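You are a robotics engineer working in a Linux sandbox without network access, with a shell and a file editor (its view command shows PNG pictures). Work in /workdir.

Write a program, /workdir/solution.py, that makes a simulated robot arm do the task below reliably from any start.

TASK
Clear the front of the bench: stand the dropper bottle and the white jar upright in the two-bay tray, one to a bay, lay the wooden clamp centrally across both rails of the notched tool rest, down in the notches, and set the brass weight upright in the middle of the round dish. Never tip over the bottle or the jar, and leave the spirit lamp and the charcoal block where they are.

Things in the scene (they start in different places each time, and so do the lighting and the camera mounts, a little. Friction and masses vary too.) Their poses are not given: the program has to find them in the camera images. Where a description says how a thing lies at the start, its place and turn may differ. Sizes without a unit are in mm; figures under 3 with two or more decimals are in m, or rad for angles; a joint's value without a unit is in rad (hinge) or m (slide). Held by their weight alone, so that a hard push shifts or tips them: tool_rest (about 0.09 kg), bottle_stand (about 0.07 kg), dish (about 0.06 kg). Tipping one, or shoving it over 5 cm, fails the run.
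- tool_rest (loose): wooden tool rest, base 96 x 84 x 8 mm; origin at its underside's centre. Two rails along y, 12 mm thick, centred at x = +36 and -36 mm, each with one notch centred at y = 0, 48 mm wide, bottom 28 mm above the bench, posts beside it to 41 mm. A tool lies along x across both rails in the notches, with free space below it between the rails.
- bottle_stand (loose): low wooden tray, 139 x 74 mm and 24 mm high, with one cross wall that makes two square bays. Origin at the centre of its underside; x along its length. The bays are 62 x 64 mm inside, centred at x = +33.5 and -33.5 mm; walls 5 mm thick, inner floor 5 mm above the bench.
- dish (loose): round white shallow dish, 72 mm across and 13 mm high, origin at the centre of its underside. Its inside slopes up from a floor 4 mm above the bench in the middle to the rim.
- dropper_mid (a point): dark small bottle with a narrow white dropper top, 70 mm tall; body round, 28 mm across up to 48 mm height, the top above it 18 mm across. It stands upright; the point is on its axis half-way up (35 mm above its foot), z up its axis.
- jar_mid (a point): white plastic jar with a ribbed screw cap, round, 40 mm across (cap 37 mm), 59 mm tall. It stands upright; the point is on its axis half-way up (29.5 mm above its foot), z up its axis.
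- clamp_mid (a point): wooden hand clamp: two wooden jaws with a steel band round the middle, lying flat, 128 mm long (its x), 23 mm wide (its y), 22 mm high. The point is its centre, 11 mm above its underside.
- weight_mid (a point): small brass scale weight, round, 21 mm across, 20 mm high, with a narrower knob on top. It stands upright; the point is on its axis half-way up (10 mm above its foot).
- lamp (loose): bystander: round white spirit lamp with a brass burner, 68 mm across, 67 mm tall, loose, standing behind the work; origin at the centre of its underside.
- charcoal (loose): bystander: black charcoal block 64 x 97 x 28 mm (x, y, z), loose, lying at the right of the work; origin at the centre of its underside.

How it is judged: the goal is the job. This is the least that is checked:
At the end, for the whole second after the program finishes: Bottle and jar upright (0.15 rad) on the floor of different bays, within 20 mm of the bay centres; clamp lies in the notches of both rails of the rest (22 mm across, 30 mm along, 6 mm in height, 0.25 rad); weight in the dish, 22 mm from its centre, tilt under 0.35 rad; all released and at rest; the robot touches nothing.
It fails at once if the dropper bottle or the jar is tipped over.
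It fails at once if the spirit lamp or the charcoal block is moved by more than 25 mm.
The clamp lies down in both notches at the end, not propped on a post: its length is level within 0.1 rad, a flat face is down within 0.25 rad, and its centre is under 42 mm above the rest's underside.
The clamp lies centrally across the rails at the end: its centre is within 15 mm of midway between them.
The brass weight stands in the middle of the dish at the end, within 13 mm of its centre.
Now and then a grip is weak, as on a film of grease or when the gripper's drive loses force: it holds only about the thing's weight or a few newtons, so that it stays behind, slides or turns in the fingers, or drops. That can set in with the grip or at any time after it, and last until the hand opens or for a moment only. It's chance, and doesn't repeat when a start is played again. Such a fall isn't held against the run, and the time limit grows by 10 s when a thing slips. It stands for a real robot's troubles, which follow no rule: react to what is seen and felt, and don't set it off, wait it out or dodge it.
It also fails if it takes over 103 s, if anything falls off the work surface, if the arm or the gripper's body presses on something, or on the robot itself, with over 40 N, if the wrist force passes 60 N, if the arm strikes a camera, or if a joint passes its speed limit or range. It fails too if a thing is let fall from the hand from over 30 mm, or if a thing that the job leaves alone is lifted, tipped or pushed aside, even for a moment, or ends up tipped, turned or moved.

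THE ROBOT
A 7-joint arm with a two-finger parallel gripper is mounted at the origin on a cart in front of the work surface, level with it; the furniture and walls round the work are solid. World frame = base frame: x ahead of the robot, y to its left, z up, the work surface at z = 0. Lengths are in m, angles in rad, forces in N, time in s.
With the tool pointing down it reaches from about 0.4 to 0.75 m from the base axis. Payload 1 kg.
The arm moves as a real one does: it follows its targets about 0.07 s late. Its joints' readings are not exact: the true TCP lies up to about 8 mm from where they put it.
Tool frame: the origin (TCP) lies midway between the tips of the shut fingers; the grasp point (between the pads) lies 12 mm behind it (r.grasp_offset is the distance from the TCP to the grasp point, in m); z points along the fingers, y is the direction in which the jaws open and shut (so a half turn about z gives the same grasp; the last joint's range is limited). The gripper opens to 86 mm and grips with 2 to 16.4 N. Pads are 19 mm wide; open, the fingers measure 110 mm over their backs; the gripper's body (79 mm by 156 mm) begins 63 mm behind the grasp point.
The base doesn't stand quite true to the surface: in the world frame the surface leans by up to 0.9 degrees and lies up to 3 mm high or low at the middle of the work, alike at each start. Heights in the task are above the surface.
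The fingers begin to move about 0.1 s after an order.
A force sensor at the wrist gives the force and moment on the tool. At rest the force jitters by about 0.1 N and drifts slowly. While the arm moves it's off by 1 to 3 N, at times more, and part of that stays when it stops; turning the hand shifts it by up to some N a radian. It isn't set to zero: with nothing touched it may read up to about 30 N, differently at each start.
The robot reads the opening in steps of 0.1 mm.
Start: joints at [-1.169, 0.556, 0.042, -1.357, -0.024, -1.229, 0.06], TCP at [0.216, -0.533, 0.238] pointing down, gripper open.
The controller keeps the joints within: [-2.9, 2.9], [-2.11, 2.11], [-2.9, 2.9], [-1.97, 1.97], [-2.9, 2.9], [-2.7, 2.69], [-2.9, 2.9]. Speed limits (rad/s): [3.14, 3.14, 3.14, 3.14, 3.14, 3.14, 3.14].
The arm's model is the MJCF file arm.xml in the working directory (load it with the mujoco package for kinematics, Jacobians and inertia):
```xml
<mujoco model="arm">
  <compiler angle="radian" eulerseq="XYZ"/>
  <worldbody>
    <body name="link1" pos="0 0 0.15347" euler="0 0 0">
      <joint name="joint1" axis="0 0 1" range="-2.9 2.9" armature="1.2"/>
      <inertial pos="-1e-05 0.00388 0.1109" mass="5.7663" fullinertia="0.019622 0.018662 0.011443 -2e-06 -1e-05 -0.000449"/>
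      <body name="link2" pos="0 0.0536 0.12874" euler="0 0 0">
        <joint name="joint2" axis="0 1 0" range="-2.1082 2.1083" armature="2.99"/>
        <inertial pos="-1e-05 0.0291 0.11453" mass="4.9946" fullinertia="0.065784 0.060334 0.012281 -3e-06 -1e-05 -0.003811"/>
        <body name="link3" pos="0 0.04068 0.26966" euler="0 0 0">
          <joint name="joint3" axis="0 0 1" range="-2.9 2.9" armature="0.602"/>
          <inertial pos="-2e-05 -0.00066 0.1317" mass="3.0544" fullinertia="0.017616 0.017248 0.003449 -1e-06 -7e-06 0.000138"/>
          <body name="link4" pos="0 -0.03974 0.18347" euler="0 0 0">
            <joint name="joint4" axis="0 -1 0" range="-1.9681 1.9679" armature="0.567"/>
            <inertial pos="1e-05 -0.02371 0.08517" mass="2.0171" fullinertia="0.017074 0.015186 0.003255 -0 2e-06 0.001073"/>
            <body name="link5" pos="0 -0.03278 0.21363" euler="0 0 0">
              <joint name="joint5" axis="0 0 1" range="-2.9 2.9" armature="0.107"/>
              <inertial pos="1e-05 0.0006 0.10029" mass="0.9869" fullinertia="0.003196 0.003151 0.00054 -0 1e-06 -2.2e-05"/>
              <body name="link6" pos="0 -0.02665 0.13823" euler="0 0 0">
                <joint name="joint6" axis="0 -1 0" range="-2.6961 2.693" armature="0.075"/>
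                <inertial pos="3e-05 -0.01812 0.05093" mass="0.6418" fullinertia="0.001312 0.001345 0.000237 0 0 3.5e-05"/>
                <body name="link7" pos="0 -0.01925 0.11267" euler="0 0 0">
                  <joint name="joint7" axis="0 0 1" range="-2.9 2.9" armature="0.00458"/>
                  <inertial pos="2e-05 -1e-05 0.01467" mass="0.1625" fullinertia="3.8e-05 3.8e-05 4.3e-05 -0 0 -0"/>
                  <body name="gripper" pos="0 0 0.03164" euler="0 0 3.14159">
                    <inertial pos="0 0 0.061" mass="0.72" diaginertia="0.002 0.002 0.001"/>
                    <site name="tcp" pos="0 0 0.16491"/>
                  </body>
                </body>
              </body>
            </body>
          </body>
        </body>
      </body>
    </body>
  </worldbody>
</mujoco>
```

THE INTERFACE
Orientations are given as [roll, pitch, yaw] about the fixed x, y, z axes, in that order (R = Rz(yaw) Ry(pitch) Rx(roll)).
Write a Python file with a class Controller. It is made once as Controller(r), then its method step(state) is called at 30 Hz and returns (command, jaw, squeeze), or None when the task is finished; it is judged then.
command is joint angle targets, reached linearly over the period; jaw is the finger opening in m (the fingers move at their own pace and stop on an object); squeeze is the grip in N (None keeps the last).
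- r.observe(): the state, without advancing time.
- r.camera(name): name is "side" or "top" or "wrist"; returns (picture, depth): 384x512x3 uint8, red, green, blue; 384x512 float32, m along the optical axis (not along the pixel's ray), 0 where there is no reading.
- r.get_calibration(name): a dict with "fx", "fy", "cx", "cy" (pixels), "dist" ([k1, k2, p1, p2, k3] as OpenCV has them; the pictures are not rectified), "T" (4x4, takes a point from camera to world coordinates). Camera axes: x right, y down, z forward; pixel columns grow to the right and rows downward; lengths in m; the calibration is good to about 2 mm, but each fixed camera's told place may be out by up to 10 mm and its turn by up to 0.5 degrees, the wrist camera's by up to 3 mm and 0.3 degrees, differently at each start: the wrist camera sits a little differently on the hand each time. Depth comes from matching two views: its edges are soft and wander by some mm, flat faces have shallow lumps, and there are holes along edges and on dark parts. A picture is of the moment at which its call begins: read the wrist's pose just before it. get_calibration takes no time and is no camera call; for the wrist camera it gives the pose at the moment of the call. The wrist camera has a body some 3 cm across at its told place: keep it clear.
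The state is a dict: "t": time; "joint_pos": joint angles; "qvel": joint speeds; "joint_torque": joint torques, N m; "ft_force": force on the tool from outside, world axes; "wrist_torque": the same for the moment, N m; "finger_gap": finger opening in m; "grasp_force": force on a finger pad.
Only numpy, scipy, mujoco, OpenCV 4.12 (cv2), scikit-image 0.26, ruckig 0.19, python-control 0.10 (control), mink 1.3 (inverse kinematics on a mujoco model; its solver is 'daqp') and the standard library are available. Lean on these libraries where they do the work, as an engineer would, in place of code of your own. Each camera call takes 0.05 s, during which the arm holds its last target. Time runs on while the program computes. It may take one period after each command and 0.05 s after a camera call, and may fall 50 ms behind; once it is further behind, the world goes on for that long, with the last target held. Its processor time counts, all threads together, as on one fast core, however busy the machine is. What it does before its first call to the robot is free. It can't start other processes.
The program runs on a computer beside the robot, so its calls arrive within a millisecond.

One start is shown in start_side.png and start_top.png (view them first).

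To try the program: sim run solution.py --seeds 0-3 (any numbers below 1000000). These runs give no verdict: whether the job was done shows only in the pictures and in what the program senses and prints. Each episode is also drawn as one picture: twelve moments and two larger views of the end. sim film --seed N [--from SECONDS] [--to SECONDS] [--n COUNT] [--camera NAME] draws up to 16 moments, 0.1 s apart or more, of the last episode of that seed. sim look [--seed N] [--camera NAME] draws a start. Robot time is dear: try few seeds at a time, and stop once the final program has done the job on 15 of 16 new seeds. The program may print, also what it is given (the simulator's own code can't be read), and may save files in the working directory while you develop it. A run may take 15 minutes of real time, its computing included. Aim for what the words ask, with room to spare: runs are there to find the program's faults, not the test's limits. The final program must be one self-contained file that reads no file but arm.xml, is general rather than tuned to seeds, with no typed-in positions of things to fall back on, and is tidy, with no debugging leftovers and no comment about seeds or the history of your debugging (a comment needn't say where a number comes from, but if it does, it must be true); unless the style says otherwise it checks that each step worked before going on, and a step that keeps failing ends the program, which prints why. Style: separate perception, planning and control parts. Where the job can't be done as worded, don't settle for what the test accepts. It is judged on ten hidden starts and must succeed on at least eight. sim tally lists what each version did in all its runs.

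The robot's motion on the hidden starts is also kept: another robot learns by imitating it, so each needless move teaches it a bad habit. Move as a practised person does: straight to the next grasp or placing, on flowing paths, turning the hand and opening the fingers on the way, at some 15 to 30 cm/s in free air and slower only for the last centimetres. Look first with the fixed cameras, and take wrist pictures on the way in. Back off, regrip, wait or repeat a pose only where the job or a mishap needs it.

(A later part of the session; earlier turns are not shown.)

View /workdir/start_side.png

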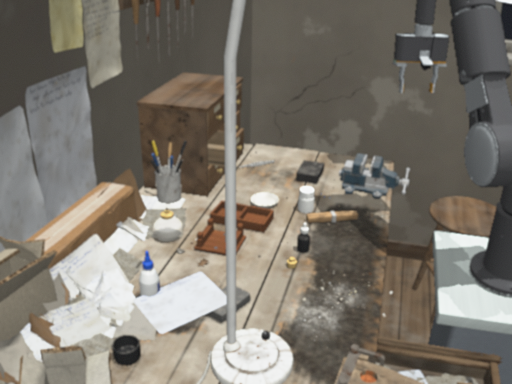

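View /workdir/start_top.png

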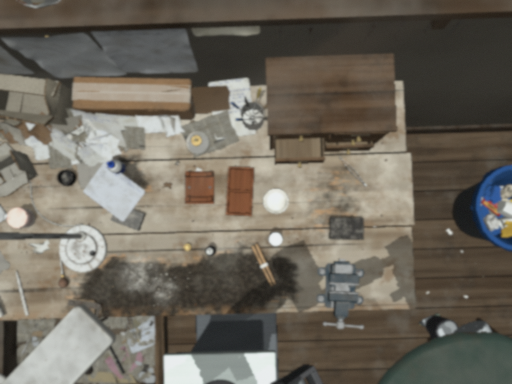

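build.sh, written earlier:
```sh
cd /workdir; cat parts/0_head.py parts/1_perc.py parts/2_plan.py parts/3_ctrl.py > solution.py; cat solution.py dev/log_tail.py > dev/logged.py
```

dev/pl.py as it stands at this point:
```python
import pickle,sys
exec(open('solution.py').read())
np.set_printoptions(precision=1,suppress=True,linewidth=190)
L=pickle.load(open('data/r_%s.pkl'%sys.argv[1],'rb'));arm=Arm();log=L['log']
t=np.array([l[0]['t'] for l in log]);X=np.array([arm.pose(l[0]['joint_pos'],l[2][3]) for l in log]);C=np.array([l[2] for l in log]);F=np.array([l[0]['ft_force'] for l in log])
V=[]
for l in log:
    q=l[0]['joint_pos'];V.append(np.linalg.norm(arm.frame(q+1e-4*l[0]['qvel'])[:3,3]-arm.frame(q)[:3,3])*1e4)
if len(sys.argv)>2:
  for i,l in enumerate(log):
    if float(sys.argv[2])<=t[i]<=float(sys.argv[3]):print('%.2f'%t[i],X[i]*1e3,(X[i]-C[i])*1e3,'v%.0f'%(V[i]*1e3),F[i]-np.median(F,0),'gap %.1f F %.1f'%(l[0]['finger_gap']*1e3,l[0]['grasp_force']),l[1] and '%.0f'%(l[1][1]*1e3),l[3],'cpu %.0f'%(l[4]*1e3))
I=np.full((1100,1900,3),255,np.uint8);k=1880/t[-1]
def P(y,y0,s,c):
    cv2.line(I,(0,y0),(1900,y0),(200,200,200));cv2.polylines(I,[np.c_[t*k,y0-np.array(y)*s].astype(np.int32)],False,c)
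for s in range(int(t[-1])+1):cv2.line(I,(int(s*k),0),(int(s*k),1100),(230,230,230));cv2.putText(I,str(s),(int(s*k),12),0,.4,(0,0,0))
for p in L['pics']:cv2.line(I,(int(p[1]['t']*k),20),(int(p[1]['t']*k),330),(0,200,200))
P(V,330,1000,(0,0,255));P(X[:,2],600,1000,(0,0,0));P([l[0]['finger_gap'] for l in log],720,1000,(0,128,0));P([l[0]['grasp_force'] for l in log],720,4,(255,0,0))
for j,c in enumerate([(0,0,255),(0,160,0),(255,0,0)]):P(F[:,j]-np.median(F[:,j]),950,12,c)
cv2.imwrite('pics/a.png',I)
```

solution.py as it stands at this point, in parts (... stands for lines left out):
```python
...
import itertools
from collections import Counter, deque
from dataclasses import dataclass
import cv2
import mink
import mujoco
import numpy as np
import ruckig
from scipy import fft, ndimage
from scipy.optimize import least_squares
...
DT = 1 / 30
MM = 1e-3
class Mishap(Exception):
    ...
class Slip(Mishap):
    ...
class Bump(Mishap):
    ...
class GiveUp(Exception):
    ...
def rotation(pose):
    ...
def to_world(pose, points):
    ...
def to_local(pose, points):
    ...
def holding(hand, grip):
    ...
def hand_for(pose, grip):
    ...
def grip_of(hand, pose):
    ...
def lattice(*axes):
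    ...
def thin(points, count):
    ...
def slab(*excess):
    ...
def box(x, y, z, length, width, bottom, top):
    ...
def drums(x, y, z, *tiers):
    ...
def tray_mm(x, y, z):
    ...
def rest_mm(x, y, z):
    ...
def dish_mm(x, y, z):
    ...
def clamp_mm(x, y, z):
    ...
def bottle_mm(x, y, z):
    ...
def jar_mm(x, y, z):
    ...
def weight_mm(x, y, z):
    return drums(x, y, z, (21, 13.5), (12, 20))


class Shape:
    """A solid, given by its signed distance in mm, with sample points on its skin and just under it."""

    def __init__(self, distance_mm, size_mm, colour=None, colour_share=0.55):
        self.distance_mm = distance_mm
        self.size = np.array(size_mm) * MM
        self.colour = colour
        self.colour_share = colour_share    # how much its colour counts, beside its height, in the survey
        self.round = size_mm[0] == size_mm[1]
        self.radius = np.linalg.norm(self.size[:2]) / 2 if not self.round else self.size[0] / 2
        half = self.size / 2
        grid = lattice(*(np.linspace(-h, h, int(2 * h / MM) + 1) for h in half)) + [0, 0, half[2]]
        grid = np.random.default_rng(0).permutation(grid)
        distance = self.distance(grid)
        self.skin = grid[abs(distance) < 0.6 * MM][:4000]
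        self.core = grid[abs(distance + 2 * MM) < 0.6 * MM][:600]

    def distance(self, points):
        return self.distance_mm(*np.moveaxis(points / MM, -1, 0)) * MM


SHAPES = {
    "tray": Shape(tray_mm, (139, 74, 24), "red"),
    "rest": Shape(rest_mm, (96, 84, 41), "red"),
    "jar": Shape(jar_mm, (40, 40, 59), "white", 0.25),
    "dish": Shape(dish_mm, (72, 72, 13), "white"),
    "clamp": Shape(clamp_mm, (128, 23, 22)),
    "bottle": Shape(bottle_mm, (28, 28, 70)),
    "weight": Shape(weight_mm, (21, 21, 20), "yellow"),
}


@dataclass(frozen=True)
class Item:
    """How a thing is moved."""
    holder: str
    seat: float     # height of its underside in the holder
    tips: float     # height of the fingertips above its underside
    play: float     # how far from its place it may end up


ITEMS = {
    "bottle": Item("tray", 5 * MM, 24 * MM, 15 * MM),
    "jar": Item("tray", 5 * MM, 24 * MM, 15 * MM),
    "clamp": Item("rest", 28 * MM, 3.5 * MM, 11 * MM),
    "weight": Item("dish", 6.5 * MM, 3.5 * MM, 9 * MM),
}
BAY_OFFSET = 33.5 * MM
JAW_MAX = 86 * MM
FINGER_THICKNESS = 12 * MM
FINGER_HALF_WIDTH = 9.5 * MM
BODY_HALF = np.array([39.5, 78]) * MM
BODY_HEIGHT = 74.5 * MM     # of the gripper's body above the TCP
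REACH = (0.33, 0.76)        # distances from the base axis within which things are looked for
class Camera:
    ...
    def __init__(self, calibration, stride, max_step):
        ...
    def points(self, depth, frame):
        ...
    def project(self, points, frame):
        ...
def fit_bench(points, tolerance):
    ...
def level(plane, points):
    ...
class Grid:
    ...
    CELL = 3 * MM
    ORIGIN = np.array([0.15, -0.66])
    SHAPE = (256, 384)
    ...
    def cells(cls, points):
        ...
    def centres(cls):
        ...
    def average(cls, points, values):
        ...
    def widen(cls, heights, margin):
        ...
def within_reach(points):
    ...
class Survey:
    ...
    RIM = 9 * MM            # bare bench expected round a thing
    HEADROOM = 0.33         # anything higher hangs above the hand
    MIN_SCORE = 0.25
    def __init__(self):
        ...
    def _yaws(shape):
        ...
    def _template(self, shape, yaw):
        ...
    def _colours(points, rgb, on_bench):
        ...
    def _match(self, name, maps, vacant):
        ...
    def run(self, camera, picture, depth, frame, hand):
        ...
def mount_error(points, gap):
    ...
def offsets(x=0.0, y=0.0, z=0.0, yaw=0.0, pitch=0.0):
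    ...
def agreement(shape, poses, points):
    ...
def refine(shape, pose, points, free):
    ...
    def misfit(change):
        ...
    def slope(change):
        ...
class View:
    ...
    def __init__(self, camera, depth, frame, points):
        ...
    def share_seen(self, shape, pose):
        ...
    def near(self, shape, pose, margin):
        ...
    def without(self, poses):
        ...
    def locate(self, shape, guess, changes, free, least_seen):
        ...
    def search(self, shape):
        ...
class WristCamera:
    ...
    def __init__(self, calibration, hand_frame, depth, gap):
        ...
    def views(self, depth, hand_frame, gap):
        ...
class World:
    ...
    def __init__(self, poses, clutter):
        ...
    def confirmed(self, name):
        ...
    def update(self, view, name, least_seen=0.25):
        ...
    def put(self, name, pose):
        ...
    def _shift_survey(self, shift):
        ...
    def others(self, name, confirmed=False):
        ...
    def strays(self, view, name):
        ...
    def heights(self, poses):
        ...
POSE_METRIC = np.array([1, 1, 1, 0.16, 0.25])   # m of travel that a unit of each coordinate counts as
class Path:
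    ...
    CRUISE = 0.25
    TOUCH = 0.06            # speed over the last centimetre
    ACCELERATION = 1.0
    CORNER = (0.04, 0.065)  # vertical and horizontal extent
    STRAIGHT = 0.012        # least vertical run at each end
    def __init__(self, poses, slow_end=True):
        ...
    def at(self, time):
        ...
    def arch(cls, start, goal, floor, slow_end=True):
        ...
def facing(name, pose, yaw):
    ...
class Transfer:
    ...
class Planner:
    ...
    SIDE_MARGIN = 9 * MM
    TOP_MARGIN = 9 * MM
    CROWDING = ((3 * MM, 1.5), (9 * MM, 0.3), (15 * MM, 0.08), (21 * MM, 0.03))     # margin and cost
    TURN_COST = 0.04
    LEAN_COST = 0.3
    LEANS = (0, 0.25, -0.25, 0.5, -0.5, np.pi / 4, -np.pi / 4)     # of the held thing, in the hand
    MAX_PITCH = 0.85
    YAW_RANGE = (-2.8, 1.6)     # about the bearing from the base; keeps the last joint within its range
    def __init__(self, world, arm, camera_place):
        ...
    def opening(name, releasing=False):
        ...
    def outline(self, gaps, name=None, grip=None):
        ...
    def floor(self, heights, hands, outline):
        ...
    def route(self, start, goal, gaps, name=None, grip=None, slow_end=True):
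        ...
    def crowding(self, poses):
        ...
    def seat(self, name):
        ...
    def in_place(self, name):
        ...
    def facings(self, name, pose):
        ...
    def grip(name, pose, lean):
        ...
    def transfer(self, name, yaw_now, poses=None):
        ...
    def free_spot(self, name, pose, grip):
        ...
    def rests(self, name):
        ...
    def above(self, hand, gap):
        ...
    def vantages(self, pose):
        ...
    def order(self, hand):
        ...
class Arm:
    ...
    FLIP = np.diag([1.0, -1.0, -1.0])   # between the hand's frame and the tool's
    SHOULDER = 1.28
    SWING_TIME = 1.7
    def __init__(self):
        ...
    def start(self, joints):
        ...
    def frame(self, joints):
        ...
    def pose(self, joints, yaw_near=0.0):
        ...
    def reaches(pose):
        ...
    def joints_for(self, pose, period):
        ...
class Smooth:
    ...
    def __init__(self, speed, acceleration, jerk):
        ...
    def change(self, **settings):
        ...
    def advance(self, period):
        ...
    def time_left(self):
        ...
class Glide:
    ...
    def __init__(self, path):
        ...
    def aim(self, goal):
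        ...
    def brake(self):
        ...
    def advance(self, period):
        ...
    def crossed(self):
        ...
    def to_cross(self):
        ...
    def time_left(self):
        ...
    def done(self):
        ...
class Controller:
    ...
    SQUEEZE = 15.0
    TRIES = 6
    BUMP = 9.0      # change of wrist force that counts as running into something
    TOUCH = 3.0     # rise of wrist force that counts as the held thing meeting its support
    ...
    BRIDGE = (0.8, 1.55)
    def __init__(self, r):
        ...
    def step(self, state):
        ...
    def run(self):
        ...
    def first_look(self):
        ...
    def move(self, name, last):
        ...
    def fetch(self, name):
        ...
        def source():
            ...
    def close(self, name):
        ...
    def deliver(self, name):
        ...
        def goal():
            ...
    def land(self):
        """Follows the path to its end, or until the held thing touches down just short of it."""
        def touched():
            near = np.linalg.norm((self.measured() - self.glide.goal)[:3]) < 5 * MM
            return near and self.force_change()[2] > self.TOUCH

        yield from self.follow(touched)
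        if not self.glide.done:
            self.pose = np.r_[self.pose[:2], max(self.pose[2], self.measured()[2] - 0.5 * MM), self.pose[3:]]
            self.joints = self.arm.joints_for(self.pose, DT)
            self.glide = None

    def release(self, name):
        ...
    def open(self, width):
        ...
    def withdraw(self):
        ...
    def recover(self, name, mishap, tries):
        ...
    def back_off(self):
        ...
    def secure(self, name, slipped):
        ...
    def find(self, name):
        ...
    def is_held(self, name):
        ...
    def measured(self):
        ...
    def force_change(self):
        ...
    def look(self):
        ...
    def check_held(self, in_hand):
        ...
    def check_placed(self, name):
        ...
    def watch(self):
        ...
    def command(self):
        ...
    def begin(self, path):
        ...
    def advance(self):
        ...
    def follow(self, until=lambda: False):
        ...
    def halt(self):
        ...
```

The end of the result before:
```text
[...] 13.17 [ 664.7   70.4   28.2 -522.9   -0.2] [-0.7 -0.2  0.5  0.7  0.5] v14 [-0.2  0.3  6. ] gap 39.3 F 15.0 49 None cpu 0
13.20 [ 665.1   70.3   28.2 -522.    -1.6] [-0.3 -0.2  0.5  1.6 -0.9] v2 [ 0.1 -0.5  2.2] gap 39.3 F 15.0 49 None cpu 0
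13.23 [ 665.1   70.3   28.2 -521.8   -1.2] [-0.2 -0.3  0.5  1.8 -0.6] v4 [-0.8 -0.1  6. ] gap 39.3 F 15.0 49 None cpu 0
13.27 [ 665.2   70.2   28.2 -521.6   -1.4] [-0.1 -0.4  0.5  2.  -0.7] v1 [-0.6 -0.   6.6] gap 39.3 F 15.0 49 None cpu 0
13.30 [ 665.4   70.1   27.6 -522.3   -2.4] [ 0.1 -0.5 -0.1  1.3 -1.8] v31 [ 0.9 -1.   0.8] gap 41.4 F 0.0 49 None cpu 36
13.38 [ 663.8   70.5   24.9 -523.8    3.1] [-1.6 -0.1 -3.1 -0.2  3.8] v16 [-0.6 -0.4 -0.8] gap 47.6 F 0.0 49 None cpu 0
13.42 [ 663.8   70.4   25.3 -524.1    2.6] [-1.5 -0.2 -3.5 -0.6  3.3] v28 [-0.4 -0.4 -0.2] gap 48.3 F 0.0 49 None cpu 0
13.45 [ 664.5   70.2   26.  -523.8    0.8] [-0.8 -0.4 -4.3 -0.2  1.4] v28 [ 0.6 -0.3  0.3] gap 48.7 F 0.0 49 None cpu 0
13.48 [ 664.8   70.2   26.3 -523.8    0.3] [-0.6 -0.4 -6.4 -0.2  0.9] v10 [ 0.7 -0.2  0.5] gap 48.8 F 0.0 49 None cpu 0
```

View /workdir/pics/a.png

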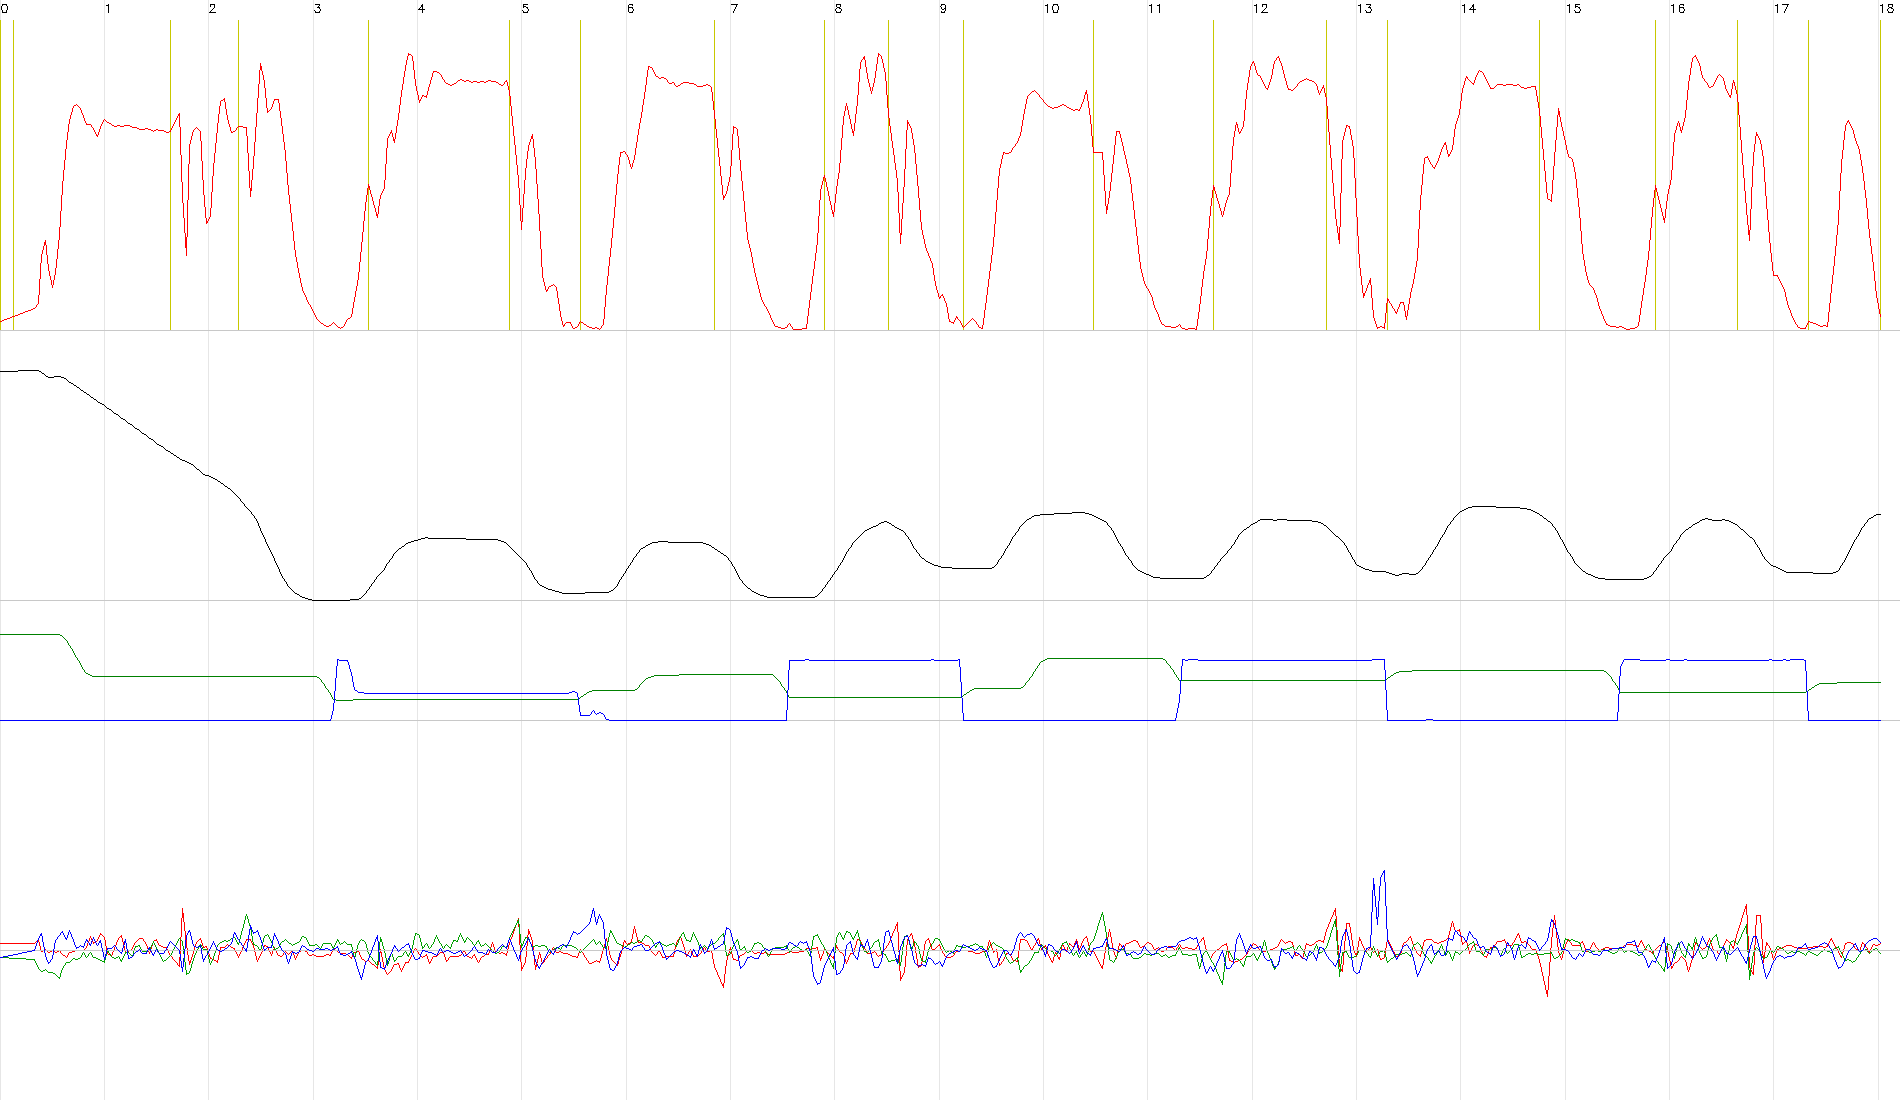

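```bash
cd /workdir; cat > dev/refit.py <<'E'
import pickle,sys
exec(open('solution.py').read())
np.set_printoptions(precision=1,suppress=True,linewidth=190)
L=pickle.load(open('data/r_%s.pkl'%sys.argv[1],'rb'));arm=Arm();ps=L['pics'];n,st,im,d,c=ps[0]
W=World(*Survey().run(Camera(c,1,.15),im,d,c['T'],arm.pose(st['joint_pos'])));n,st,im,d,c=ps[1]
w=WristCamera(c,arm.frame(st['joint_pos']),d,st['finger_gap'])
for n,st,im,d,c in ps[2:]:
    pl,v,h=w.views(d,arm.frame(st['joint_pos']),st['finger_gap']);W.plane=pl;o='%.1f'%st['t']
    for k in('tray','rest','dish'):
        ok=W.update(v,k,.15);o+='  %s %-36s'%(k,'%s %.2f'%(W.poses[k][:4]*1e3,v.share_seen(SHAPES[k],W.poses[k])) if ok else '')
    print(o)
E
python dev/refit.py 14824813
python - <<'E'
exec(open('dev/ed.py').read())
sub(C,'max(self.pose[2], self.measured()[2] - 0.5 * MM)','self.measured()[2] + 0.5 * MM')
sub(C,'''        if not self.glide.done:
            self.pose =''','''        if touched():
            self.pose =''')
sub(H,'"tray", 5 * MM','"tray", 5.5 * MM');sub(H,'"dish", 6.5 * MM','"dish", 7 * MM')
E
cat > dev/inject.py <<'E'


_Logged=Controller
class Controller(_Logged):
    """Dev only: fakes a weak grip by easing the jaw open, hidden from the controller."""
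    def __init__(s,r):
        super().__init__(r);s.t0=None;s.faults=dict(FAULTS);s.act=None
    def step(s,st):
        if s.held and s.held.name in s.faults and s.act is None:
            s.act=(st['t'],s.held_gap,*s.faults.pop(s.held.name))
        on=False
        if s.act:
            t0,g,start,dur,extra=s.act;on=start<=st['t']-t0<start+dur
            if start<=st['t']-t0<start+dur+.3 and st['finger_gap']>g-.001 and s.jaw==0:st=dict(st,finger_gap=g,grasp_force=max(st['grasp_force'],9.))
            if st['t']-t0>start+dur+.3 or s.jaw>0:s.act=None;on=False
        c=super().step(st)
        if c and on and s.jaw==0:c=(c[0],g+extra,c[2])
        return c
E
cat > dev/inj.sh <<'E'
# usage: inj.sh name seed faults
cd /workdir; (cat dev/logged.py; echo "FAULTS=$3"; cat dev/inject.py) > dev/inj_$1.py; sim run dev/inj_$1.py --seeds $2
E
sh dev/build.sh
sh dev/inj.sh stay 4 "dict(jar=(0,2,.001),bottle=(0,2,.001),clamp=(0,2,.001),weight=(0,2,.0015))"
sh dev/inj.sh drop 5 "dict(clamp=(.7,.2,.002),weight=(.6,.2,.002))"
```

```text
1.6  tray                                       rest [ 484.1 -226.5   -1.1  104.1] 0.66    dish                                     
2.3  tray                                       rest [ 484.9 -227.1   -2.1   96.9] 0.80    dish                                     
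3.5  tray                                       rest [ 485.2 -228.6   -1.7   97.9] 0.80    dish                                     
4.9  tray [631.2  66.6  -2.3 150.3] 0.59        rest                                       dish [634.9 -62.5  -2.1   0. ] 0.97      
5.6  tray [636.   66.8  -2.1 150.8] 0.34        rest                                       dish [634.  -63.1  -1.8   0. ] 0.71      
6.8  tray                                       rest [ 485.3 -228.7   -2.8  108.9] 0.99    dish                                     
7.9  tray                                       rest [ 485.5 -228.5   -2.7  105.8] 0.84    dish                                     
8.5  tray                                       rest [ 484.2 -229.4   -2.5   97.1] 0.69    dish                                     
9.2  tray                                       rest [ 483.9 -228.5   -2.    95.2] 0.51    dish                                     
10.5  tray                                       rest [ 485.3 -229.1   -3.1  106.2] 0.60    dish [638.3 -60.7  -3.    0. ] 0.25      
11.6  tray                                       rest [ 485.1 -228.9   -3.    78.5] 0.25    dish                                     
12.7  tray [635.9  66.4  -2.6 153.6] 0.52        rest                                       dish [635.4 -63.2  -2.2   0. ] 0.94      
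13.3  tray [636.7  65.7  -2.3 151.3] 0.43        rest                                       dish [636.3 -63.2  -1.9   0. ] 0.83      
14.8  tray [633.   68.5  -3.8 153. ] 0.42        rest                                       dish                                     
15.9  tray                                       rest                                       dish                                     
16.6  tray [632.9  67.   -3.1 142. ] 0.79        rest                                       dish [635.6 -61.8  -2.8   0. ] 0.93      
17.3  tray [632.7  66.2  -2.7 144.9] 0.67        rest                                       dish [635.8 -62.2  -2.4   0. ] 0.92      
18.0  tray [632.1  66.5  -3.  150.9] 0.80        rest                                       dish [636.1 -62.3  -2.6   0. ] 0.93      
seed 4: ran (32.58 s, 0.22 s of it while the program computed)
  peaks (forces smoothed over 0.04 s; joint_speed as a share of its limit): {'wrist_N': 6.05, 'joint_speed': 0.53}
  printed:
      3.4 held bottle d 3.7 0.1 -11.7 0.0 -12.2 gap 27.6 F 9.0
    3.4 s: the bottle has shifted in the fingers
      4.3 set down bottle 0.7 -22.2 -3.0
      4.5 found bottle 436.3 -200.5 -3.9 -526.3 0.0
      11.4 held weight d 0.4 0.5 -9.5 0.0 -20.8 gap 19.7 F 9.0
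    11.4 s: the weight has shifted in the fingers
      13.3 set down weight 1.7 -40.9 -761.0
      13.6 found weight 406.3 114.0 -3.6 -526.2 0.0
      20.3 held clamp d None gap 22.9 F 9.0
    20.3 s: the clamp has shifted in the fingers
      21.3 set down clamp -0.2 -4.1 0.2
      21.5 found clamp 458.7 -132.3 -3.6 17.5 -5.2
      26.1 held jar d 3.9 0.4 -8.8 0.0 -19.0 gap 39.3 F 9.0
    26.1 s: the jar has shifted in the fingers
      27.6 set down jar -1.1 -62.7 -20.1
      27.8 found jar 474.8 -51.6 -3.0 -2.5 0.0
    Done: all four things were seen in their places.
    log 14927094 survey spread 6.2 minF 0.0
seed 4 drawn, picture: /workdir/pics/film_37_4.png
1 run
seed 5: ran (28.2 s, 0.43 s of it while the program computed)
  peaks (forces smoothed over 0.04 s; joint_speed as a share of its limit): {'wrist_N': 39.4, 'joint_speed': 0.64}
  printed:
    4.3 s: the clamp has slipped
      5.4 found clamp 482.5 -202.9 11.7 3054.7 292.5
    15.4 s: the weight has slipped
      16.7 found weight 704.7 109.7 -10.2 3803.6 907.6
    18.3 s: the hand ran into something
      19.0 found weight 705.4 109.3 -10.2 3698.3 946.4
    20.4 s: the hand ran into something
      21.0 found weight 706.2 110.0 -9.6 3856.8 1010.8
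    22.4 s: the hand ran into something
      23.0 found weight 707.1 109.2 -8.8 3801.1 1065.3
    24.7 s: the hand ran into something
      25.4 found weight 705.4 109.3 -9.6 3827.5 948.1
    26.8 s: the hand ran into something
    Stopped: 6 tries with the weight have failed, the last because the hand ran into something.
    log 14987720 survey spread 3.4 minF 0.0
seed 5 drawn, picture: /workdir/pics/film_38_5.png
1 run
```

View /workdir/pics/film_38_5.png

```bash
cd /workdir; python dev/pl.py 14927094 11.1 14.9 | cut -c1-170
```

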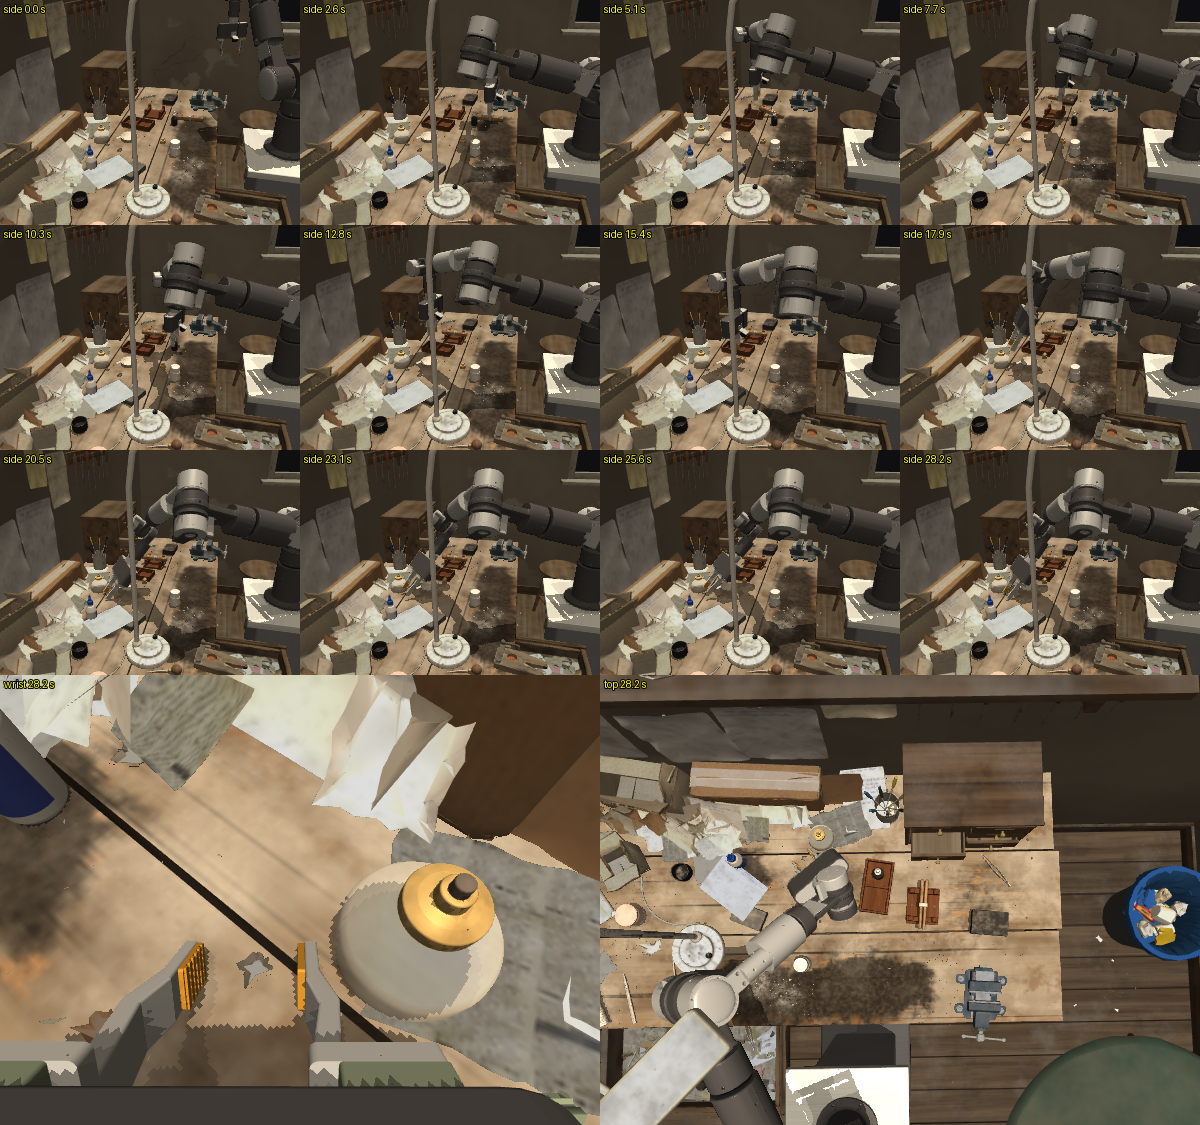

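```text
11.12 [ 407.4  115.4   -0.1 -523.1   -1.2] [ 0.6  0.3  0.6  0.5 -1.2] v2 [-0.2  0.3  0.9] gap 19.7 F 15.0 0 weight cpu 1
11.15 [ 407.4  115.4   -0.1 -523.1   -1.2] [ 0.6  0.3 -0.2  0.5 -1.2] v2 [-0.2  0.3  1. ] gap 19.7 F 15.0 0 weight cpu 1
11.18 [ 407.4  115.4   -0.1 -523.1   -1.3] [ 0.6  0.3 -1.8  0.5 -1.3] v0 [0.  0.2 1. ] gap 19.7 F 15.0 0 weight cpu 0
11.22 [ 407.4  115.4   -0.1 -523.1   -1.3] [ 0.6  0.3 -4.1  0.5 -1.3] v1 [-0.1  0.1  1.1] gap 19.7 F 15.0 0 weight cpu 0
11.25 [ 407.2  115.6   -0.1 -523.1   -0.5] [ 0.5  0.4 -7.1  0.5 -0.5] v23 [ 0.5 -0.3  0.1] gap 19.7 F 9.0 0 weight cpu 0
11.28 [ 406.1  116.5    0.2 -524.     4.5] [ -0.6   1.4 -10.7  -0.4   4.5] v53 [-0.4  0.5 -0.7] gap 19.7 F 9.0 0 weight cpu 1
11.32 [ 405.2  116.7    1.7 -525.3    7.8] [ -1.6   1.5 -12.8  -1.7   7.8] v73 [-0.8  0.6 -1.9] gap 19.7 F 9.0 0 weight cpu 0
11.35 [ 405.1  116.     4.9 -526.7    7.3] [ -1.6   0.9 -17.8  -3.1   7.3] v121 [-1.1 -0.1 -1.4] gap 19.7 F 9.0 0 weight cpu 0
11.38 [ 405.5  115.2    9.2 -529.2    5.2] [ -1.2   0.1 -19.1  -5.6   5.2] v143 [-0.8  0.7 -0.6] gap 19.7 F 9.0 0 weight cpu 14
11.47 [ 405.4  112.8   21.3 -531.1   -0. ] [ -1.3  -2.2 -12.   -7.5  -0. ] v96 [ 0.4 -1.8  1.2] gap 19.7 F 9.0 0 weight cpu 0
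11.50 [ 405.3  114.    24.  -531.3    2.6] [ -1.6  -0.7 -13.   -7.7   2.6] v89 [ 0.6  0.6 -0.7] gap 19.7 F 9.0 0 weight cpu 1
11.53 [ 404.8  114.4   26.9 -531.1    5.3] [ -2.2  -0.  -12.4  -7.5   5.3] v106 [-0.2  0.8 -1.7] gap 19.7 F 9.0 0 weight cpu 0
11.57 [ 404.7  114.2   31.1 -530.5    5.3] [-2.4 -0.1 -9.2 -6.9  5.3] v143 [-0.8 -0.2 -1.1] gap 19.7 F 9.0 0 weight cpu 1
11.60 [ 405.3  114.1   35.8 -529.8    3.3] [-1.8 -0.1 -4.6 -6.2  3.3] v135 [-0.8  0.4  0.3] gap 19.7 F 9.0 0 weight cpu 0
11.63 [ 406.5  113.5   39.2 -528.8   -0.4] [-0.6 -0.7 -1.2 -5.2 -0.4] v76 [ 0.2 -0.2  1.4] gap 19.7 F 9.0 0 weight cpu 26
11.72 [ 406.4  113.3   39.6 -529.1    1.8] [-0.7 -0.9 -1.2 -5.5  1.8] v16 [-0.   0.3 -0.9] gap 19.7 F 9.0 0 weight cpu 0
11.75 [ 406.3  113.4   39.8 -528.9    2.1] [-0.8 -0.8 -2.  -5.3  2.1] v18 [-0.2  0.  -0.3] gap 19.7 F 9.0 0 weight cpu 0
11.78 [ 406.5  113.5   40.3 -527.8    1.4] [-0.6 -0.7 -3.4 -4.2  1.4] v20 [ 0.1 -0.4  0.1] gap 19.7 F 9.0 0 weight cpu 0
11.82 [ 406.5  114.1   40.7 -527.1    2.3] [-0.6 -0.1 -5.9 -3.5  2.3] v20 [ 0.   0.1 -0.2] gap 19.7 F 9.0 0 weight cpu 0
11.85 [ 406.3  114.4   41.5 -526.4    3.2] [-0.8  0.2 -8.9 -2.8  3.2] v38 [-0.1 -0.3 -0.6] gap 19.7 F 9.0 0 weight cpu 0
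11.88 [ 406.1  114.7   43.3 -526.1    4.2] [ -1.    0.5 -11.8  -2.5   3.8] v75 [-1.1 -0.  -0.7] gap 19.7 F 9.0 0 weight cpu 0
11.92 [ 406.1  114.7   46.4 -525.9    4.1] [ -1.1   0.5 -14.3  -2.3   0.8] v115 [-0.6  0.1 -0.7] gap 19.7 F 9.0 0 weight cpu 1
11.95 [ 406.4  114.5   50.7 -525.5    3.2] [ -1.1   0.5 -16.2  -1.8  -7.4] v139 [-0.5 -0.3  0.1] gap 19.7 F 9.0 0 weight cpu 1
11.98 [ 406.3  114.7   55.7 -524.8    4.1] [ -1.6   0.9 -17.4  -1.  -19.8] v158 [ 0.3 -0.4 -0. ] gap 19.7 F 9.0 0 weight cpu 0
12.02 [ 405.8  115.3   61.2 -523.3    8.8] [ -2.6   2.  -17.2   0.6 -34.1] v178 [-0.6 -0.6 -0. ] gap 19.7 F 9.0 0 weight cpu 0
12.05 [ 405.4  116.4   67.3 -520.3   17.5] [ -3.8   3.5 -15.4   3.7 -49.1] v194 [-1.1 -0.8 -0.1] gap 19.7 F 9.0 0 weight cpu 0
12.08 [ 405.3  117.9   73.5 -516.3   31.1] [ -4.8   5.6 -12.7   7.9 -63.7] v186 [-0.8  0.3  0.4] gap 19.7 F 9.0 0 weight cpu 1
12.12 [ 406.   119.    79.1 -513.1   49.1] [ -5.1   7.3  -9.7  11.3 -76.9] v155 [-1.   1.   0.6] gap 19.7 F 9.0 0 weight cpu 0
12.15 [ 407.2  118.8   83.5 -512.    71.4] [ -5.    7.8  -7.   12.7 -86.8] v122 [-0.9  0.7  1.2] gap 19.7 F 9.0 0 weight cpu 0
12.18 [ 408.4  117.7   86.8 -512.9   98.1] [ -4.7   7.3  -4.8  12.  -92.7] v105 [-0.5  0.9  1. ] gap 19.7 F 9.0 0 weight cpu 0
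12.22 [ 410.1  115.9   89.7 -515.8  126.4] [ -4.1   6.1  -2.5   9.4 -97.3] v133 [-0.8  1.2 -0.7] gap 19.7 F 9.0 0 weight cpu 1
12.25 [ 412.2  112.8   92.6 -518.5  152.7] [  -3.1    3.7    0.2    6.9 -104. ] v131 [ 0.4 -0.   0.3] gap 19.7 F 9.0 0 weight cpu 1
12.28 [ 413.9  110.8   94.7 -521.   182.4] [  -2.4    2.4    2.3    4.6 -107.3] v74 [-0.1 -0.4  1. ] gap 19.7 F 9.0 0 weight cpu 0
12.32 [ 415.1  109.5   95.5 -522.4  214.3] [  -2.2    1.7    3.1    3.4 -108.3] v52 [-0.7 -0.   1.8] gap 19.7 F 9.0 0 weight cpu 1
12.35 [ 416.1  108.7   95.1 -522.9  247.5] [  -2.3    1.5    2.8    3.2 -108.1] v36 [ 0.4 -0.5  0.9] gap 19.7 F 9.0 0 weight cpu 0
12.38 [ 417.   108.4   94.5 -523.1  281.8] [  -2.4    2.     2.1    3.2 -106.8] v33 [-0.1 -0.6  0.5] gap 19.7 F 9.0 0 weight cpu 0
12.42 [ 418.   107.9   94.4 -523.3  315. ] [  -2.4    2.1    2.     3.2 -106.5] v40 [-0.5 -0.3 -0.5] gap 19.7 F 9.0 0 weight cpu 1
12.45 [ 419.2  107.    94.6 -523.7  347.5] [  -2.4    1.9    2.2    3.  -107. ] v44 [-0.  -0.2 -0. ] gap 19.7 F 9.0 0 weight cpu 0
12.48 [ 420.3  106.    94.6 -524.3  379.9] [  -2.3    1.6    2.2    2.7 -107.5] v45 [-0.4 -0.2  0. ] gap 19.7 F 9.0 0 weight cpu 1
12.52 [ 421.3  105.1   94.3 -524.9  412.8] [  -2.3    1.3    1.9    2.3 -107.5] v40 [ 0.  -0.4  0. ] gap 19.7 F 9.0 0 weight cpu 0
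12.55 [ 422.3  104.4   94.  -525.4  446. ] [  -2.4    1.3    2.     2.  -107.3] v37 [ 0.3 -0.4 -0.4] gap 19.7 F 9.0 0 weight cpu 0
12.58 [ 423.3  103.7   93.8 -525.8  479. ] [  -2.4    1.2    2.6    1.9 -107.1] v37 [ 0.1  0.1 -0.4] gap 19.7 F 9.0 0 weight cpu 0
12.62 [ 424.3  103.    93.6 -525.9  511.6] [  -2.4    1.2    3.9    2.  -107. ] v41 [0.  0.1 0.4] gap 19.7 F 9.0 0 weight cpu 0
12.65 [ 425.4  102.2   93.2 -526.   544. ] [  -2.3    1.     5.6    2.1 -106.4] v45 [0.6 0.1 0.5] gap 19.7 F 9.0 0 weight cpu 0
12.68 [ 426.5  101.5   92.2 -526.2  576.4] [  -2.2    0.8    7.5    2.1 -103.9] v57 [1.  0.  0.4] gap 19.7 F 9.0 0 weight cpu 0
12.72 [ 427.5  100.6   90.5 -526.4  608.4] [ -2.    0.6   9.7   2.  -97.8] v75 [-0.2  0.2  0.4] gap 19.7 F 9.0 0 weight cpu 0
12.75 [ 428.6   99.8   88.  -526.9  639.3] [ -1.6   0.1  12.    1.8 -88.3] v97 [-0.7 -0.   0.8] gap 19.7 F 9.0 0 weight cpu 0
12.78 [ 429.7   98.8   84.6 -527.6  667.7] [ -1.   -0.6  14.5   1.1 -76.6] v123 [ 0.7 -0.2  0.6] gap 19.7 F 9.0 0 weight cpu 0
12.82 [ 430.7   97.6   80.4 -528.8  692.4] [ -0.3  -1.5  16.9   0.  -62.7] v147 [1.2 0.1 0.3] gap 19.7 F 9.0 0 weight cpu 0
12.85 [ 431.3   96.6   75.4 -530.   713.9] [  0.1  -2.5  19.   -1.2 -46.3] v149 [ 0.7 -1.  -0.6] gap 19.7 F 9.0 0 weight cpu 1
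12.88 [ 431.3   96.1   70.1 -531.2  733.3] [ -0.   -2.9  20.5  -2.4 -27.7] v187 [0.6 0.  0.7] gap 19.7 F 9.0 0 weight cpu 0
12.92 [ 431.7   95.4   63.3 -532.1  743.1] [  0.4  -3.6  19.5  -3.2 -17.8] v214 [ 0.4 -1.1 -0.1] gap 19.7 F 9.0 0 weight cpu 1
12.95 [ 431.9   95.1   56.1 -532.6  748.7] [  0.6  -3.9  17.2  -3.8 -12.2] v212 [ 0.6 -1.  -0.7] gap 19.7 F 9.0 0 weight cpu 0
12.98 [ 431.7   95.3   49.6 -532.1  752. ] [ 0.4 -3.7 14.2 -3.2 -8.9] v182 [ 0.1 -1.  -0.6] gap 19.7 F 9.0 0 weight cpu 1
13.02 [ 432.3   96.    43.9 -529.5  752.2] [ 1.  -3.  11.3 -0.7 -8.8] v165 [-0.2  0.1 -0.8] gap 19.7 F 9.0 0 weight cpu 0
13.05 [ 433.3   97.2   39.4 -526.9  750.7] [  2.   -1.8   8.8   1.9 -10.3] v119 [ 0.3  0.3 -0.7] gap 19.7 F 9.0 0 weight cpu 0
13.08 [ 433.5   98.    36.2 -524.9  750.6] [  2.2  -1.    7.1   3.9 -10.4] v85 [ 0.4  0.5 -0.5] gap 19.7 F 9.0 0 weight cpu 1
13.12 [ 433.3   98.3   33.6 -523.9  750.9] [  2.1  -0.7   5.7   4.9 -10.1] v72 [ 0.1  0.1 -0.8] gap 19.7 F 9.0 0 weight cpu 0
13.15 [ 433.2   98.3   31.4 -523.7  751.3] [ 1.9 -0.7  4.3  5.1 -9.7] v60 [ 0.3 -0.2 -0.7] gap 19.7 F 9.0 0 weight cpu 0
13.18 [ 432.9   98.3   29.7 -524.3  752.4] [ 1.6 -0.7  3.2  4.5 -8.6] v43 [ 0.5 -0.1 -0.6] gap 19.7 F 9.0 0 weight cpu 0
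13.22 [ 432.6   98.1   28.5 -525.   753.5] [ 1.3 -0.9  2.3  3.8 -7.5] v33 [ 0.2 -0.  -0.6] gap 19.7 F 9.0 0 weight cpu 0
13.25 [ 432.4   98.1   27.6 -525.5  754.4] [ 1.1 -0.9  1.6  3.3 -6.6] v22 [ 0.2 -0.2 -0.2] gap 19.7 F 9.0 0 weight cpu 0
13.28 [ 432.2   98.3   26.9 -525.9  755.2] [ 0.9 -0.7  1.   3.  -5.8] v18 [ 0.3  0.2 -0.1] gap 15.0 F 0.0 0 weight cpu 1
13.32 [ 432.    98.5   26.5 -526.1  756.2] [ 0.8 -0.5  0.5  2.8 -4.8] v14 [0.1 0.1 0.1] gap 10.0 F 0.0 0 weight cpu 0
13.35 [ 431.8   98.7   26.2 -526.2  757.1] [ 0.6 -0.3  0.2  2.6 -3.9] v9 [-0.1  0.  -0.1] gap 5.0 F 0.0 30 None cpu 0
13.38 [ 431.7   98.9   26.1 -526.4  757.7] [ 0.5 -0.1  0.2  2.5 -3.3] v4 [-0.   0.2 -0.1] gap 2.5 F 0.0 30 None cpu 0
13.42 [ 431.7   98.9   26.1 -526.6  758.1] [ 0.4 -0.1  0.1  2.3 -2.9] v1 [ 0.1  0.1 -0.1] gap 1.3 F 0.0 30 None cpu 0
13.45 [ 431.6   98.9   26.1 -526.8  758.3] [ 0.4 -0.1  0.1  2.  -2.6] v3 [ 0.3 -0.1  0. ] gap 0.6 F 0.0 30 None cpu 0
13.48 [ 431.6   98.8   26.  -527.2  758.7] [ 0.3 -0.2  0.   1.6 -2.3] v3 [ 0.1 -0.1 -0.2] gap 2.7 F 0.0 30 None cpu 0
13.52 [ 431.5   98.8   25.9 -527.6  759.1] [ 0.2 -0.2 -0.   1.3 -1.9] v4 [ 0.2 -0.3 -0.2] gap 6.7 F 0.0 43 None cpu 0
13.55 [ 431.4   98.8   25.9 -527.9  759.5] [ 0.2 -0.2 -0.1  1.  -1.5] v2 [ 0.1 -0.3 -0.3] gap 11.9 F 0.0 43 None cpu 25
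13.63 [ 431.4   98.8   25.8 -528.3  760. ] [ 0.1 -0.2 -0.5  0.5 -1. ] v2 [ 0.2 -0.1 -0.1] gap 25.9 F 0.0 43 None cpu 0
13.67 [ 431.4   98.8   25.8 -528.4  760.1] [ 0.1 -0.2 -1.6  0.5 -0.9] v2 [ 0.2 -0.  -0.1] gap 31.6 F 0.0 43 None cpu 0
13.70 [ 431.3   98.7   25.8 -528.4  760.1] [ 0.1 -0.3 -3.4  0.4 -0.9] v2 [ 0.1 -0.  -0.3] gap 37.0 F 0.0 43 None cpu 0
13.73 [ 431.3   98.7   25.8 -528.5  760.1] [ 0.1 -0.3 -6.2  0.4 -0.9] v2 [ 0.2 -0.1 -0.3] gap 40.0 F 0.0 43 None cpu 0
13.77 [ 431.1   98.9   26.2 -528.6  761.4] [-0.1 -0.1 -9.5  0.2  0.5] v34 [ 0.2 -0.1 -1.4] gap 41.5 F 0.0 43 None cpu 0
13.80 [ 430.4   99.    27.7 -530.3  764.9] [ -0.9  -0.  -12.5  -1.5   4.2] v66 [ 0.4  0.  -1.4] gap 42.3 F 0.0 43 None cpu 0
13.83 [ 429.6   98.6   30.3 -532.4  767.3] [ -1.5  -0.5 -15.3  -3.6   9. ] v105 [ 0.   0.1 -1.4] gap 42.6 F 0.0 43 None cpu 0
13.87 [ 429.5   97.9   34.3 -534.3  767.4] [ -1.5  -1.3 -17.4  -5.5  15.9] v134 [-0.1 -0.4 -2.1] gap 42.8 F 0.0 43 None cpu 0
13.90 [ 429.6   97.1   39.1 -536.1  765.9] [ -1.   -2.3 -18.5  -7.4  26.6] v158 [ 0.6  0.1 -1.1] gap 42.9 F 0.0 43 None cpu 0
13.93 [ 429.5   96.4   44.5 -537.5  762.5] [ -0.4  -3.4 -18.4  -8.9  41.4] v165 [-0.5 -0.5 -1. ] gap 42.9 F 0.0 43 None cpu 0
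13.97 [ 430.2   95.7   49.9 -537.8  753.6] [  1.   -4.5 -17.2  -9.4  55. ] v164 [-0.  -0.3 -0.6] gap 43.0 F 0.0 43 None cpu 1
14.00 [ 431.1   95.4   55.3 -537.8  737.9] [  2.8  -5.4 -15.2  -9.6  66.4] v169 [ 1.2 -0.1 -0.5] gap 43.0 F 0.0 43 None cpu 0
14.03 [ 431.    95.4   61.  -537.4  719. ] [  3.7  -6.  -11.9  -9.4  78.5] v165 [ 0.5 -0.6  0.1] gap 43.0 F 0.0 43 None cpu 1
14.07 [ 430.3   96.    65.9 -536.2  696.3] [ 4.1 -6.  -8.6 -8.4 88.2] v142 [ 2.  -0.4 -0.4] gap 43.0 F 0.0 43 None cpu 0
14.10 [ 428.8   97.5   69.8 -535.1  672.7] [ 3.5 -5.1 -5.4 -7.5 90.7] v105 [0.8 0.8 0.6] gap 43.0 F 0.0 43 None cpu 0
14.13 [ 427.6   98.7   71.9 -534.2  643. ] [  3.9  -4.9  -3.8  -6.9 112. ] v78 [0.8 0.2 0.1] gap 43.0 F 0.0 43 None cpu 0
14.17 [ 426.   100.3   73.7 -532.1  614.4] [  4.1  -4.5  -1.8  -5.1 134.5] v87 [ 0.2 -0.7  0.5] gap 43.0 F 0.0 43 None cpu 12
14.25 [ 420.3  104.1   77.1 -527.3  549.2] [-0.6 -1.4  1.7 -0.6 95.6] v204 [-4.7 -1.6  2.5] gap 43.0 F 0.0 43 None cpu 0
14.28 [ 422.8  107.6   75.9 -524.4  524.3] [  3.    1.1   0.7   2.1 103.7] v209 [1.  5.3 0.2] gap 43.0 F 0.0 43 None cpu 0
14.32 [ 424.2  104.    72.9 -528.8  483.7] [ 5.6 -3.3 -2.  -2.5 96. ] v137 [ 4.3 -2.5 -2.9] gap 43.0 F 0.0 43 None cpu 0
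14.35 [ 419.9  103.2   73.4 -534.8  460.9] [  2.3  -4.8  -1.2  -8.7 106.1] v103 [-2.5 -1.2 -1. ] gap 43.0 F 0.0 43 None cpu 0
14.38 [ 418.5  103.7   74.3 -535.9  428.3] [  2.1  -5.   -0.  -10.1 106.4] v36 [-1.  -1.6  0.4] gap 43.0 F 0.0 43 None cpu 0
14.42 [ 418.4  105.4   74.8 -532.7  392.6] [  3.   -3.9   0.7  -7.1 103.7] v76 [ 1.5 -1.   1.3] gap 43.0 F 0.0 43 None cpu 0
14.45 [ 417.1  107.9   74.3 -529.4  361.1] [  2.8  -2.    0.5  -4.1 105.1] v91 [ 0.4 -0.7  1.3] gap 43.0 F 0.0 43 None cpu 1
14.48 [ 415.4  109.8   73.1 -527.4  330.3] [  2.2  -0.8  -0.1  -2.2 107.2] v70 [0.1 0.1 0.7] gap 43.0 F 0.0 43 None cpu 0
14.52 [ 414.2  110.8   72.4 -527.1  298.4] [  2.   -0.5   0.1  -2.2 108.1] v36 [-0.1  0.   0. ] gap 43.0 F 0.0 43 None cpu 0
14.55 [ 413.2  110.8   72.4 -528.   264.9] [  2.2  -1.1   1.4  -3.3 107. ] v27 [0.1 0.  0.5] gap 43.0 F 0.0 43 None cpu 0
14.58 [ 412.3  110.6   72.3 -528.9  230.9] [  2.3  -1.9   3.3  -4.5 105. ] v33 [-0.  -0.7  1.5] gap 43.0 F 0.0 43 None cpu 0
14.62 [ 411.2  110.9   71.4 -529.1  197.8] [  2.2  -2.2   5.3  -4.8 102.7] v58 [ 0.  -0.3  1.6] gap 43.0 F 0.0 43 None cpu 0
14.65 [ 410.   111.9   69.7 -528.4  165.9] [ 2.  -1.8  7.3 -4.3 99.1] v81 [ 0.1 -0.1  0.8] gap 43.0 F 0.0 43 None cpu 0
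14.68 [ 408.8  113.2   67.4 -527.1  134.9] [ 1.5 -0.9  9.6 -3.2 91.9] v92 [-0.4  0.2  0.1] gap 43.0 F 0.0 43 None cpu 0
14.72 [ 407.6  114.4   64.7 -525.6  105. ] [ 1.  -0.1 12.5 -1.8 81.4] v106 [-0.2  0.5  0.2] gap 43.0 F 0.0 43 None cpu 0
14.75 [ 406.5  115.5   61.3 -524.5   77.4] [ 0.3  0.8 15.7 -0.9 67.5] v106 [-0.5  0.6 -0.2] gap 43.0 F 0.0 43 None cpu 0
14.78 [ 406.   115.5   57.8 -523.4   50.7] [ 0.   0.5 19.4  0.2 48.5] v118 [-0.9 -0.6  0.9] gap 43.0 F 0.0 43 None cpu 0
14.82 [ 405.6  115.7   53.2 -522.6   29.8] [-0.3  0.7 22.2  1.  29.7] v162 [-0.8 -0.3  1.1] gap 43.0 F 0.0 43 None cpu 0
14.85 [ 405.   116.3   47.1 -521.9   16.7] [-0.8  1.4 23.   1.7 16.7] v208 [-0.7 -0.2  1.2] gap 43.0 F 0.0 43 None cpu 0
14.88 [ 404.5  116.7   39.6 -521.2    9.8] [-1.4  1.7 21.5  2.4  9.8] v239 [-0.1  0.5 -0.4] gap 43.0 F 0.0 43 None cpu 0
```

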